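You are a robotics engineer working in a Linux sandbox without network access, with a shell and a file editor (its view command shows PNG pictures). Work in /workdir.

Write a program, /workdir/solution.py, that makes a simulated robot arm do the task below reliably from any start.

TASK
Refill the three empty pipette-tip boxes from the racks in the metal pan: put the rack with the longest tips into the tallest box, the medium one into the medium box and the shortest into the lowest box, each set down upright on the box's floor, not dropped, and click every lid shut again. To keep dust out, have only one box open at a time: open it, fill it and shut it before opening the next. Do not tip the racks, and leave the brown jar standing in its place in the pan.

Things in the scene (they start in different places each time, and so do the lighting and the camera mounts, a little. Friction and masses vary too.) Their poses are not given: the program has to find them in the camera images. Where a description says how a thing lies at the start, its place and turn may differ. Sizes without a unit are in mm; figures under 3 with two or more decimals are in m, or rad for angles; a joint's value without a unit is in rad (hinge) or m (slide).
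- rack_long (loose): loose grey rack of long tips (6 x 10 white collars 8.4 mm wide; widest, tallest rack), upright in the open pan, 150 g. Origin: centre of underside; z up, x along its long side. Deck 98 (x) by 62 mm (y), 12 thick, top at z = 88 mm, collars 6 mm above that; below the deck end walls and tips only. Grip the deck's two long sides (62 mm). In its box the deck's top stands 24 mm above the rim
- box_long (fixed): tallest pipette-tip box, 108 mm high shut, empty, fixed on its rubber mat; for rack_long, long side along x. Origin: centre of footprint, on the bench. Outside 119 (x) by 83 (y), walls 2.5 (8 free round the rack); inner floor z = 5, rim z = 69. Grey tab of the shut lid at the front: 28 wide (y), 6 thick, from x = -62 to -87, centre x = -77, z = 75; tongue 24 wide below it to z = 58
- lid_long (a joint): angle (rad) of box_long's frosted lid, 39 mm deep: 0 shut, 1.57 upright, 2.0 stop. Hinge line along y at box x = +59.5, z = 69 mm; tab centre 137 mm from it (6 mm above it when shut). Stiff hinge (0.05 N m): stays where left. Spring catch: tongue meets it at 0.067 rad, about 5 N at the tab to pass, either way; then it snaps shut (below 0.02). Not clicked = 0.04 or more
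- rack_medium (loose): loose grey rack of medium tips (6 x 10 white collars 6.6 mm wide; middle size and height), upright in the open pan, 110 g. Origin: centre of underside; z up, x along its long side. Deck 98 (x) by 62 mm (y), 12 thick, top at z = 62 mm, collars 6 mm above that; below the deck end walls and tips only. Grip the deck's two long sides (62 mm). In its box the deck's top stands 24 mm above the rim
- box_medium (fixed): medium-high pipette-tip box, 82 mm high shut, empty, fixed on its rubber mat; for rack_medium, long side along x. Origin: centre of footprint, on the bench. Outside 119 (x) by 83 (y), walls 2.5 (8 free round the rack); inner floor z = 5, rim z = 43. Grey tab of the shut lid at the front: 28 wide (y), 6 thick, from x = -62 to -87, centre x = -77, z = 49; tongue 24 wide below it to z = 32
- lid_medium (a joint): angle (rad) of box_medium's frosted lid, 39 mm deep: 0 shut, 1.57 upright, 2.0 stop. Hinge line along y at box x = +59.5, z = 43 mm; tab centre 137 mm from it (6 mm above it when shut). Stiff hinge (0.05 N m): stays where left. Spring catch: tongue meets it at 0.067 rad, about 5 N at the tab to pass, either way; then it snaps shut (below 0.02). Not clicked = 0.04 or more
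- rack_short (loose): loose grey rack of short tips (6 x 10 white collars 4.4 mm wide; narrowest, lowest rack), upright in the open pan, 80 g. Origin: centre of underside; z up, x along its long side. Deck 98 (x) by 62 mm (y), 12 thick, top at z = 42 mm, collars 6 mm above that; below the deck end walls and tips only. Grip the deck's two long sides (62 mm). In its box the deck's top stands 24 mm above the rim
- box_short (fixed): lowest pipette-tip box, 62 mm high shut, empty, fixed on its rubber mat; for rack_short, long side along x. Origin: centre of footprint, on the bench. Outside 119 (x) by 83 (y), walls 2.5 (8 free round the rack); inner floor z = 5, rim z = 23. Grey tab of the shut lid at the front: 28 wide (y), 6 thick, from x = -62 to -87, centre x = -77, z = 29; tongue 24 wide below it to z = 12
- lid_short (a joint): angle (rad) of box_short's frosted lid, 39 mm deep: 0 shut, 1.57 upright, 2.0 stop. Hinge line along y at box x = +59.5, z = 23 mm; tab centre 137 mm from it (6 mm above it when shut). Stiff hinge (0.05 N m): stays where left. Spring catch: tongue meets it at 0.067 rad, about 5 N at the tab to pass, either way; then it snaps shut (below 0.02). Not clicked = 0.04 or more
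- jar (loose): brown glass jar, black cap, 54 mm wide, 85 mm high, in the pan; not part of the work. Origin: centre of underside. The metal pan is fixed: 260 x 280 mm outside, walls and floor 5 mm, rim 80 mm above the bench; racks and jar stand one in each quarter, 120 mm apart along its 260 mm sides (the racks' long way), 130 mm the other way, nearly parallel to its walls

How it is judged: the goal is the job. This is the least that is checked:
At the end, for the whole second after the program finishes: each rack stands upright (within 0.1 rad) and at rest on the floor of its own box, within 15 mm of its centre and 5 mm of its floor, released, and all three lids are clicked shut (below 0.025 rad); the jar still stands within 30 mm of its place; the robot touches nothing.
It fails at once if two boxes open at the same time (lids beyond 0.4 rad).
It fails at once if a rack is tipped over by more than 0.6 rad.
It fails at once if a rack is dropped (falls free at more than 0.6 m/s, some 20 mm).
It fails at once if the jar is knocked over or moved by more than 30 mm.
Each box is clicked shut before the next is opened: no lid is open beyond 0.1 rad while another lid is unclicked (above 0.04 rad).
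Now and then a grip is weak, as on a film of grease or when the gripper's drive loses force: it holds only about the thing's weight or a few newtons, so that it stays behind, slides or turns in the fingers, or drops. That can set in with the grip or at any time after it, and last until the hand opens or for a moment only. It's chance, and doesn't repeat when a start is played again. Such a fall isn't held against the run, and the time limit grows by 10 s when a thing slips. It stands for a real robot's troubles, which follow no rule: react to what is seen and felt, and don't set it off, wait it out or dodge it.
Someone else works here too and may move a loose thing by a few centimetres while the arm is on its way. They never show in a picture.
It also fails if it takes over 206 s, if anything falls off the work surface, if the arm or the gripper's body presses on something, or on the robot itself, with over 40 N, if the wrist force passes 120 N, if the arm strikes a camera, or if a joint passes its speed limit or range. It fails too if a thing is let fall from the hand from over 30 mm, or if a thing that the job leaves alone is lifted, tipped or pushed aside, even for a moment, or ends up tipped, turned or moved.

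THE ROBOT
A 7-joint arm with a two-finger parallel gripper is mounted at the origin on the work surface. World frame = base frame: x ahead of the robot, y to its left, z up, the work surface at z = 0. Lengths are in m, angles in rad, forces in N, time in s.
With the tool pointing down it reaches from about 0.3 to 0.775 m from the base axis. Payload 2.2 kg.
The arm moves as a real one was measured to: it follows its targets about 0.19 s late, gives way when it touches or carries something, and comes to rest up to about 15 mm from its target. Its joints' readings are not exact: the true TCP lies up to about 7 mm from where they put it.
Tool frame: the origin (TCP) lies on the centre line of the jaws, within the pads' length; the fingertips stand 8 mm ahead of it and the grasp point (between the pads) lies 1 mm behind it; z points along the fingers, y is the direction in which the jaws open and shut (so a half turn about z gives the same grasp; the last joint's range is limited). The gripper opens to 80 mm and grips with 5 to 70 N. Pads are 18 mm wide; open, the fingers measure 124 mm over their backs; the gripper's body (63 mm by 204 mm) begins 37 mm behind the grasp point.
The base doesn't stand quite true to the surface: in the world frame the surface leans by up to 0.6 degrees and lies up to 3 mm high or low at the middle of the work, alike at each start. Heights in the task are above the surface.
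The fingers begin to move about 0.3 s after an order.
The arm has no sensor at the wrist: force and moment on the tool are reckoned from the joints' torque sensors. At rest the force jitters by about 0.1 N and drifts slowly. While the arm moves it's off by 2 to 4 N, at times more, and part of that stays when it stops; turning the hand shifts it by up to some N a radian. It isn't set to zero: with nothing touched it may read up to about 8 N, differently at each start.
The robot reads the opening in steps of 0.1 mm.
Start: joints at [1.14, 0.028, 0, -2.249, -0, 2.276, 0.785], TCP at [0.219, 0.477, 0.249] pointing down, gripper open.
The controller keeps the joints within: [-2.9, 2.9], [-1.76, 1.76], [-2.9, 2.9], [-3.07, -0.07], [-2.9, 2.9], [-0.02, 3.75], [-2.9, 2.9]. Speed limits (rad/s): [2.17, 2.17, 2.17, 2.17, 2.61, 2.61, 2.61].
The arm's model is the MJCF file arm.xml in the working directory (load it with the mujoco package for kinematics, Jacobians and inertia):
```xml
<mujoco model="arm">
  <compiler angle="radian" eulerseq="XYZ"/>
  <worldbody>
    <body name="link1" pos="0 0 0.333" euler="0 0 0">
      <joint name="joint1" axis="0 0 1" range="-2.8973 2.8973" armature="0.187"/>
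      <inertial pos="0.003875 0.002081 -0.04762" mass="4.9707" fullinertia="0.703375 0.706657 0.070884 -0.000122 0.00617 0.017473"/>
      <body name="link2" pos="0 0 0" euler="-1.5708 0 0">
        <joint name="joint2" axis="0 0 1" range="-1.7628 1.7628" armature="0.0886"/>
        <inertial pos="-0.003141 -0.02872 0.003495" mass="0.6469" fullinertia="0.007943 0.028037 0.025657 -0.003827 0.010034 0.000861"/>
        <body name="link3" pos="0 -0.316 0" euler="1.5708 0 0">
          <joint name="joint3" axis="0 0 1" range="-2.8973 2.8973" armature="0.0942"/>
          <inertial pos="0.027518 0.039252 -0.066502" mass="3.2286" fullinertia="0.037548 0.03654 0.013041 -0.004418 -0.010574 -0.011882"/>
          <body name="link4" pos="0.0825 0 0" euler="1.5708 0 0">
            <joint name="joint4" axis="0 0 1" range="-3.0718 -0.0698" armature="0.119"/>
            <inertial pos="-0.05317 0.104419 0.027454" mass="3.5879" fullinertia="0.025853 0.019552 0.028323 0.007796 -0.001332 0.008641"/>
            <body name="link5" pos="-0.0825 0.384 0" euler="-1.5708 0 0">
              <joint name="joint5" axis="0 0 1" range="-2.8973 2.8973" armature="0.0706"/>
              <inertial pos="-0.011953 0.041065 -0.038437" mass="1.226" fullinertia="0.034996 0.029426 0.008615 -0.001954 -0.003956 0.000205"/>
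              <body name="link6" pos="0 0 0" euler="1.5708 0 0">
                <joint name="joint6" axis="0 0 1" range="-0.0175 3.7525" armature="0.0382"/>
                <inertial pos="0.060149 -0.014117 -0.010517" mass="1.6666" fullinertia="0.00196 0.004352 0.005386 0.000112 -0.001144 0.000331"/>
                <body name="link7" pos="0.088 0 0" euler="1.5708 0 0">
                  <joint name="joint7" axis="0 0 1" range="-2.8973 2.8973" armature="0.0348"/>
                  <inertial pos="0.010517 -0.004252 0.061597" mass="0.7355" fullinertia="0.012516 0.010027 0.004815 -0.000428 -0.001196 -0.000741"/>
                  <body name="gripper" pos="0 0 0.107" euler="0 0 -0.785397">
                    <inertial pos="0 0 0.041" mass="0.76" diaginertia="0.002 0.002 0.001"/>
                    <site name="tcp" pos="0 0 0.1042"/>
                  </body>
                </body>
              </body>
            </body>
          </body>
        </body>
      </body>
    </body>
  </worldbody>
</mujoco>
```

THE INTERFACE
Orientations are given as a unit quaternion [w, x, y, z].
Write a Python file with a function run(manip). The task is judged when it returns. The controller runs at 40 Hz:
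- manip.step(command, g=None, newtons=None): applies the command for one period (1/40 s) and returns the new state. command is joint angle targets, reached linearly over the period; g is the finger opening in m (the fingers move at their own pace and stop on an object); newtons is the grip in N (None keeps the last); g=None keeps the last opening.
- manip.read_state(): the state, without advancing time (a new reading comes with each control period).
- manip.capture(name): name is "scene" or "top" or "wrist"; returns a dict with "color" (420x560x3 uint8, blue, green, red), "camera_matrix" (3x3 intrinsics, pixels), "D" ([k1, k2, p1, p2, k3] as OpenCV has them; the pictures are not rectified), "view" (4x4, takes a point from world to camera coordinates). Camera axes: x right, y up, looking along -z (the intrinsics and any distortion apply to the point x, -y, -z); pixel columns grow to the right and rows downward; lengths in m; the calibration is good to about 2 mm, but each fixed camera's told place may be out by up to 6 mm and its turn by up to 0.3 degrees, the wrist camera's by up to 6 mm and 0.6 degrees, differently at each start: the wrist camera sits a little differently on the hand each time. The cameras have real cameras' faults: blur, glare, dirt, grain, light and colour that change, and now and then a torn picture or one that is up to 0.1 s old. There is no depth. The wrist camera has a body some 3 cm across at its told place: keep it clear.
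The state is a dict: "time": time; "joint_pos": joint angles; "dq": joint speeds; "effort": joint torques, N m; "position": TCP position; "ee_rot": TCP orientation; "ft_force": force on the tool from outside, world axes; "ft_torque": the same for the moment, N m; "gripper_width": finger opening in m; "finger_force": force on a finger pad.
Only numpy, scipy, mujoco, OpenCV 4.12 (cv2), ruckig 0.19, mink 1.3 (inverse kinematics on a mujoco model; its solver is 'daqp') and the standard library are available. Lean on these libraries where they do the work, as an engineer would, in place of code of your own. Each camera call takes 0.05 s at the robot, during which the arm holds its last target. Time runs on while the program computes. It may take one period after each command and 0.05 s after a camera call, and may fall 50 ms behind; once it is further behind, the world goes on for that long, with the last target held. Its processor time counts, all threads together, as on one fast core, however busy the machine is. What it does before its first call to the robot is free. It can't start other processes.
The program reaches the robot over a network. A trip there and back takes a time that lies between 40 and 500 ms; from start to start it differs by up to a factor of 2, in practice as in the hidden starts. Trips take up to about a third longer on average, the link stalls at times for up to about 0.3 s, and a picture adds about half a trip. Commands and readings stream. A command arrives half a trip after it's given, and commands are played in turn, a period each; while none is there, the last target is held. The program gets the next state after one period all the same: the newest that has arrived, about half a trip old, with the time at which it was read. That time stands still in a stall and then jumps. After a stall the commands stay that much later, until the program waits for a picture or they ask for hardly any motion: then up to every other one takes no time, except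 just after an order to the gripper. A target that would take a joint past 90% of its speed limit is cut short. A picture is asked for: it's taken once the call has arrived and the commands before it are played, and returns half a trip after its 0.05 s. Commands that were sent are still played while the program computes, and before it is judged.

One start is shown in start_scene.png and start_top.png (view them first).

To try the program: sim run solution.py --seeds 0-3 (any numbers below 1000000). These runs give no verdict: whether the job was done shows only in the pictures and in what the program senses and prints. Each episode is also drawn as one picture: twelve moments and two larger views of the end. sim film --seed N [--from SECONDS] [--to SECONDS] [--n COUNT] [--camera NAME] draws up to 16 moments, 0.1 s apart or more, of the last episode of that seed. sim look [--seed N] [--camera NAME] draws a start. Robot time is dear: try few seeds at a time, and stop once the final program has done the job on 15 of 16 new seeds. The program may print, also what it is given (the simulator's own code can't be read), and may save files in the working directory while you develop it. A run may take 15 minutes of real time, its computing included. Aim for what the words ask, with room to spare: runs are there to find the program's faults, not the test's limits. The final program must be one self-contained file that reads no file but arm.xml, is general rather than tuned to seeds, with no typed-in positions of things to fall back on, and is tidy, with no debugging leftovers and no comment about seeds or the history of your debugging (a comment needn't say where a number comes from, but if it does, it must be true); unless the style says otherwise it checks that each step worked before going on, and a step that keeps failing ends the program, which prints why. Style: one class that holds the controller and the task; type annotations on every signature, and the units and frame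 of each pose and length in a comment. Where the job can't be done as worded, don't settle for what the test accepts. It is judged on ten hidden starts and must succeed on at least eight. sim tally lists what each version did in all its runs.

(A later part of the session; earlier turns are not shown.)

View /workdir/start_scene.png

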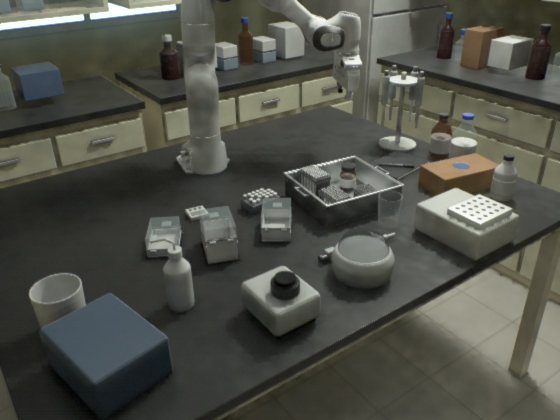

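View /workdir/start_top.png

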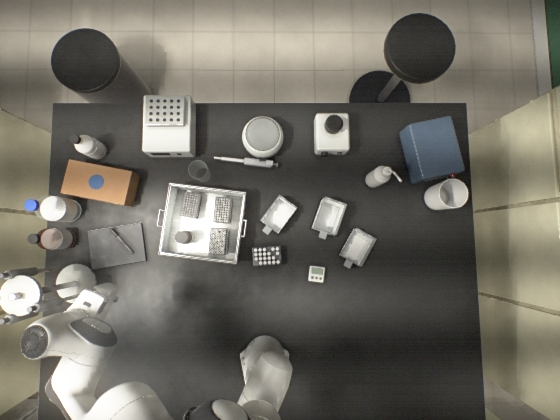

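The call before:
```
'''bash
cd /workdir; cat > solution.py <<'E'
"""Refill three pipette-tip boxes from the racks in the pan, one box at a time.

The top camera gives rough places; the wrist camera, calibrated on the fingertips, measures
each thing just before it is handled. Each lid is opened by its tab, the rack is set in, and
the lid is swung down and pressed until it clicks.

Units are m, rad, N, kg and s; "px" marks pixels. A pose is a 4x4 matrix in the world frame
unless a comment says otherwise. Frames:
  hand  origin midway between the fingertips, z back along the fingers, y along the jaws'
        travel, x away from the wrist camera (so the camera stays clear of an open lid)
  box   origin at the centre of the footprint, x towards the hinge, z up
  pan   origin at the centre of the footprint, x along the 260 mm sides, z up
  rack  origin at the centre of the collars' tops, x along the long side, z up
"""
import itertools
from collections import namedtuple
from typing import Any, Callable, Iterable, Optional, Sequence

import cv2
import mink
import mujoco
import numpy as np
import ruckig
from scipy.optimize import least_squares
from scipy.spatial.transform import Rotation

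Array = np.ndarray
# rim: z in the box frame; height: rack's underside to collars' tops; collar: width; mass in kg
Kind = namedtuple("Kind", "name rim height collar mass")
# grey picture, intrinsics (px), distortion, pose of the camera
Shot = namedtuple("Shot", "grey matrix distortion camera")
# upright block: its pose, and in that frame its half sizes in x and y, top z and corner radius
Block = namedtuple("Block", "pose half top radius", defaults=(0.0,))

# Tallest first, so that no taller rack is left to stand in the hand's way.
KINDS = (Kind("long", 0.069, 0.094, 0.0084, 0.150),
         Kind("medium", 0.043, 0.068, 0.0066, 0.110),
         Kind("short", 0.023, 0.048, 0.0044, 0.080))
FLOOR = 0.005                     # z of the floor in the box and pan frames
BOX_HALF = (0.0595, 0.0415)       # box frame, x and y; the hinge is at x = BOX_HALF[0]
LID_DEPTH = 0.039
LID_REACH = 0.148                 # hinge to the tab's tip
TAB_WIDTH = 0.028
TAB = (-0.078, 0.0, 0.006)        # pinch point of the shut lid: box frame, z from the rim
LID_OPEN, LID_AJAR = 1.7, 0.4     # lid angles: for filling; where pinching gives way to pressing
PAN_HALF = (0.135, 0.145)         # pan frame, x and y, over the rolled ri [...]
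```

```text
seed 2: ran (44.48 s, 2.89 s of it while the program computed)
  peaks (forces smoothed over 0.04 s; joint_speed as a share of its limit): {'wrist_N': 21.96, 'joint_speed': 0.61}
  printed:
    long: the rack is not in its box, trying again
    Stopped: the long rack is not to be found in the pan
    tag 69304
seed 2 drawn, picture: /workdir/pics/film_10_2.png
1 run
   0.2 spot_pan  -> [484. 249.   0.   0.   0. -75.]  cpu 0.36
   0.2 spot_boxes  -> ([ 563.   -50.     0.     0.     0.  -391.5] [ 402.  -316.     0.     0.     0.  -424.7] [ 597.  -231.     0.     0.     0.  -626.2] [308.  -67.    0.    0.    0.  444.3] [ 230.  650.    0.    0.    0. 1912.] [ 268.  -160.     0.     0.     0.  -105.5] [ 137.   314.     0.     0.     0.  1581.7] [ 168.   430.     0.     0.     0.  1464.6] [ 160.  -679.     0.     0.     0.  -810.2] [ 154.  -475.     0.     0.     0.  -514.9])  cpu 0.42
   9.3 fit_fingers  -> (0.764 [ 4.1 -1.2 -0.6  4.4  0.  -4.1])  cpu 0.68
   9.3 fit_box long -> (0.788 [ 554.5  -54.1    1.3    0.     0.  -363.6])  cpu 0.21
   9.3 fit_box medium -> (0.659 [ 554.9  -53.9    0.7    0.     0.  -365.3])  cpu 0.21
   9.3 fit_box short -> (0.451 [ 554.7  -52.4   11.1    0.     0.  -359.8])  cpu 0.22
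   9.3 fit_box long -> (0.160 [ 589.4 -235.2  -23.4    0.     0.  -643.3])  cpu 0.16
   9.3 fit_box medium -> (0.835 [ 589.4 -235.2    2.5    0.     0.  -643.6])  cpu 0.10
   9.3 fit_box short -> (0.575 [ 590.1 -235.5   -4.4    0.     0.  -643.8])  cpu 0.12
   9.3 fit_box long -> (0.161 [ 393.6 -328.5  -12.     0.     0.  -387.4])  cpu 0.13
   9.3 fit_box medium -> (0.284 [ 392.6 -323.6  -19.7    0.     0.  -389.4])  cpu 0.13
   9.3 fit_box short -> (0.781 [ 392.6 -323.6    0.2    0.     0.  -389.5])  cpu 0.11
   9.3 fit_pan  -> (0.607 [483.4 246.6  -1.9   0.    0.  -89.1])  cpu 0.12
   9.3 find_jar  -> [416.  188.4  -1.9   0.    0.    0. ]  cpu 0.06
   9.3 survey  -> None miss [-0.3  1.4  1. ] w 80.5 ff 0 cpu 3.85
  12.2 fit_box long -> (0.821 [ 554.5  -54.1    1.3    0.     0.  -362.7])  cpu 0.08
  12.2 tab_hold long -> [ 0.  0. -6.  0.  0.  0.] miss [-0.   0.6 -0.3] w 80.5 ff 0 cpu 0.00
  14.5 settle  -> True miss [-0.9  1.  -0.1] w 48.0 ff 0 cpu 0.05
  15.2 grip  -> True miss [-0.1  0.8  0.1] w 27.8 ff 18 cpu 0.08
  19.3 swing_tab long -> 1.684 miss [ -0.2   0.7 -21.5] w 48.0 ff 0 cpu 0.74
  21.8 find_jar  -> [416.  188.4  -1.9   0.    0.    0. ]  cpu 0.25
  21.8 find_rack long -> (60 [ 544.2  307.   100.5    6.2   -7.8 -160.7])  cpu 0.33
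  21.8 find_rack medium -> (60 [ 426.3  317.8   73.5   10.5   -7.1 -145.6])  cpu 0.35
  21.8 find_rack short -> (60 [538.6 177.7  53.7   2.9  -8.1 -69.4])  cpu 0.28
  21.8 find_in_pan long -> None miss [ 2.9  1.5 -1.4] w 76.0 ff 0 cpu 1.45
  23.8 find_rack long -> (60 [ 544.   307.1  100.5    5.1   -6.5 -161.2])  cpu 0.16
  23.8 plan_grip long -> [ 544.1  307.1   80.5    5.1   -6.5 -161.2] miss [ 1.6  0.2 -0.8] w 76.0 ff 0 cpu 0.01
  25.7 settle  -> True miss [-0.2 -0.9  0.7] w 76.0 ff 0 cpu 0.06
  26.3 grip  -> True miss [ 0.3 -0.6  0.9] w 61.6 ff 40 cpu 0.06
  26.3 pick long -> [-0.4  0.  19.1  0.   0.   0. ] miss [ 0.3 -0.6  0.9] w 61.6 ff 40 cpu 0.57
  29.7 find_rack long -> (30 [ 529.4  -44.5  178.4   -2.3   -0.8 -362.7])  cpu 0.27
  31.8 lean  -> None miss [ 0.1  1.3 35.7] w 61.6 ff 40 cpu 0.02
  32.6 carry long -> True miss [-14.2   7.    8.8] w 61.8 ff 40 cpu 0.89
  32.7 lean  -> None miss [-14.2   7.    8.8] w 61.8 ff 40 cpu 0.01
  35.0 find_rack long -> (18 [ 559.3  -54.2  104.1   51.5 -168.3 -345.6])  cpu 0.13
  35.0 seated long -> False miss [0.2 1.  0.9] w 76.0 ff 0 cpu 0.30
  35.0 PRINT long: the rack is not in its box, trying again
  37.8 find_jar  -> [416.  188.4  -1.9   0.    0.    0. ]  cpu 0.33
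  37.8 find_rack long -> (60 [ 426.3  317.6   74.    14.9   -3.  -145. ])  cpu 0.32
  37.8 find_rack medium -> (60 [ 426.3  317.8   73.6   10.3   -5.8 -145.4])  cpu 0.16
  37.8 find_rack short -> (60 [538.5 177.7  53.7   1.5  -6.  -69.2])  cpu 0.16
  39.4 find_jar  -> [416.  188.4  -1.9   0.    0.    0. ]  cpu 0.16
  39.4 find_rack long -> (60 [ 426.3  317.5   74.3   12.5   -6.6 -145.6])  cpu 0.17
  39.4 find_rack medium -> (60 [ 426.3  317.7   73.8    9.1   -8.2 -146.1])  cpu 0.22
  39.4 find_rack short -> (60 [538.6 177.6  53.8   3.2  -7.9 -69.4])  cpu 0.16
  40.9 find_jar  -> [416.  188.4  -1.9   0.    0.    0. ]  cpu 0.21
  40.9 find_rack long -> (48 [ 444.1  314.7   74.8   12.2   -9.7 -146.9])  cpu 0.22
  40.9 find_rack medium -> (48 [ 444.1  315.    74.    12.7  -10.3 -146.5])  cpu 0.22
  40.9 find_rack short -> (60 [538.6 177.5  54.1   3.   -7.  -69.1])  cpu 0.20
  42.5 find_jar  -> [504.4 144.4  -1.9   0.    0.    0. ]  cpu 0.19
  42.5 find_rack long -> (36 [ 444.1  314.5   75.     5.2   -6.8 -145.5])  cpu 0.22
  42.5 find_rack medium -> (36 [ 444.2  315.    73.9    8.4   -9.  -146.2])  cpu 0.23
  42.5 find_rack short -> (60 [538.6 177.4  54.2   3.6  -5.8 -69.2])  cpu 0.16
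  42.5 PRINT Stopped: the long rack is not to be found in the pan

real	1m26.289s
user	0m0.065s
sys	0m0.031s
```

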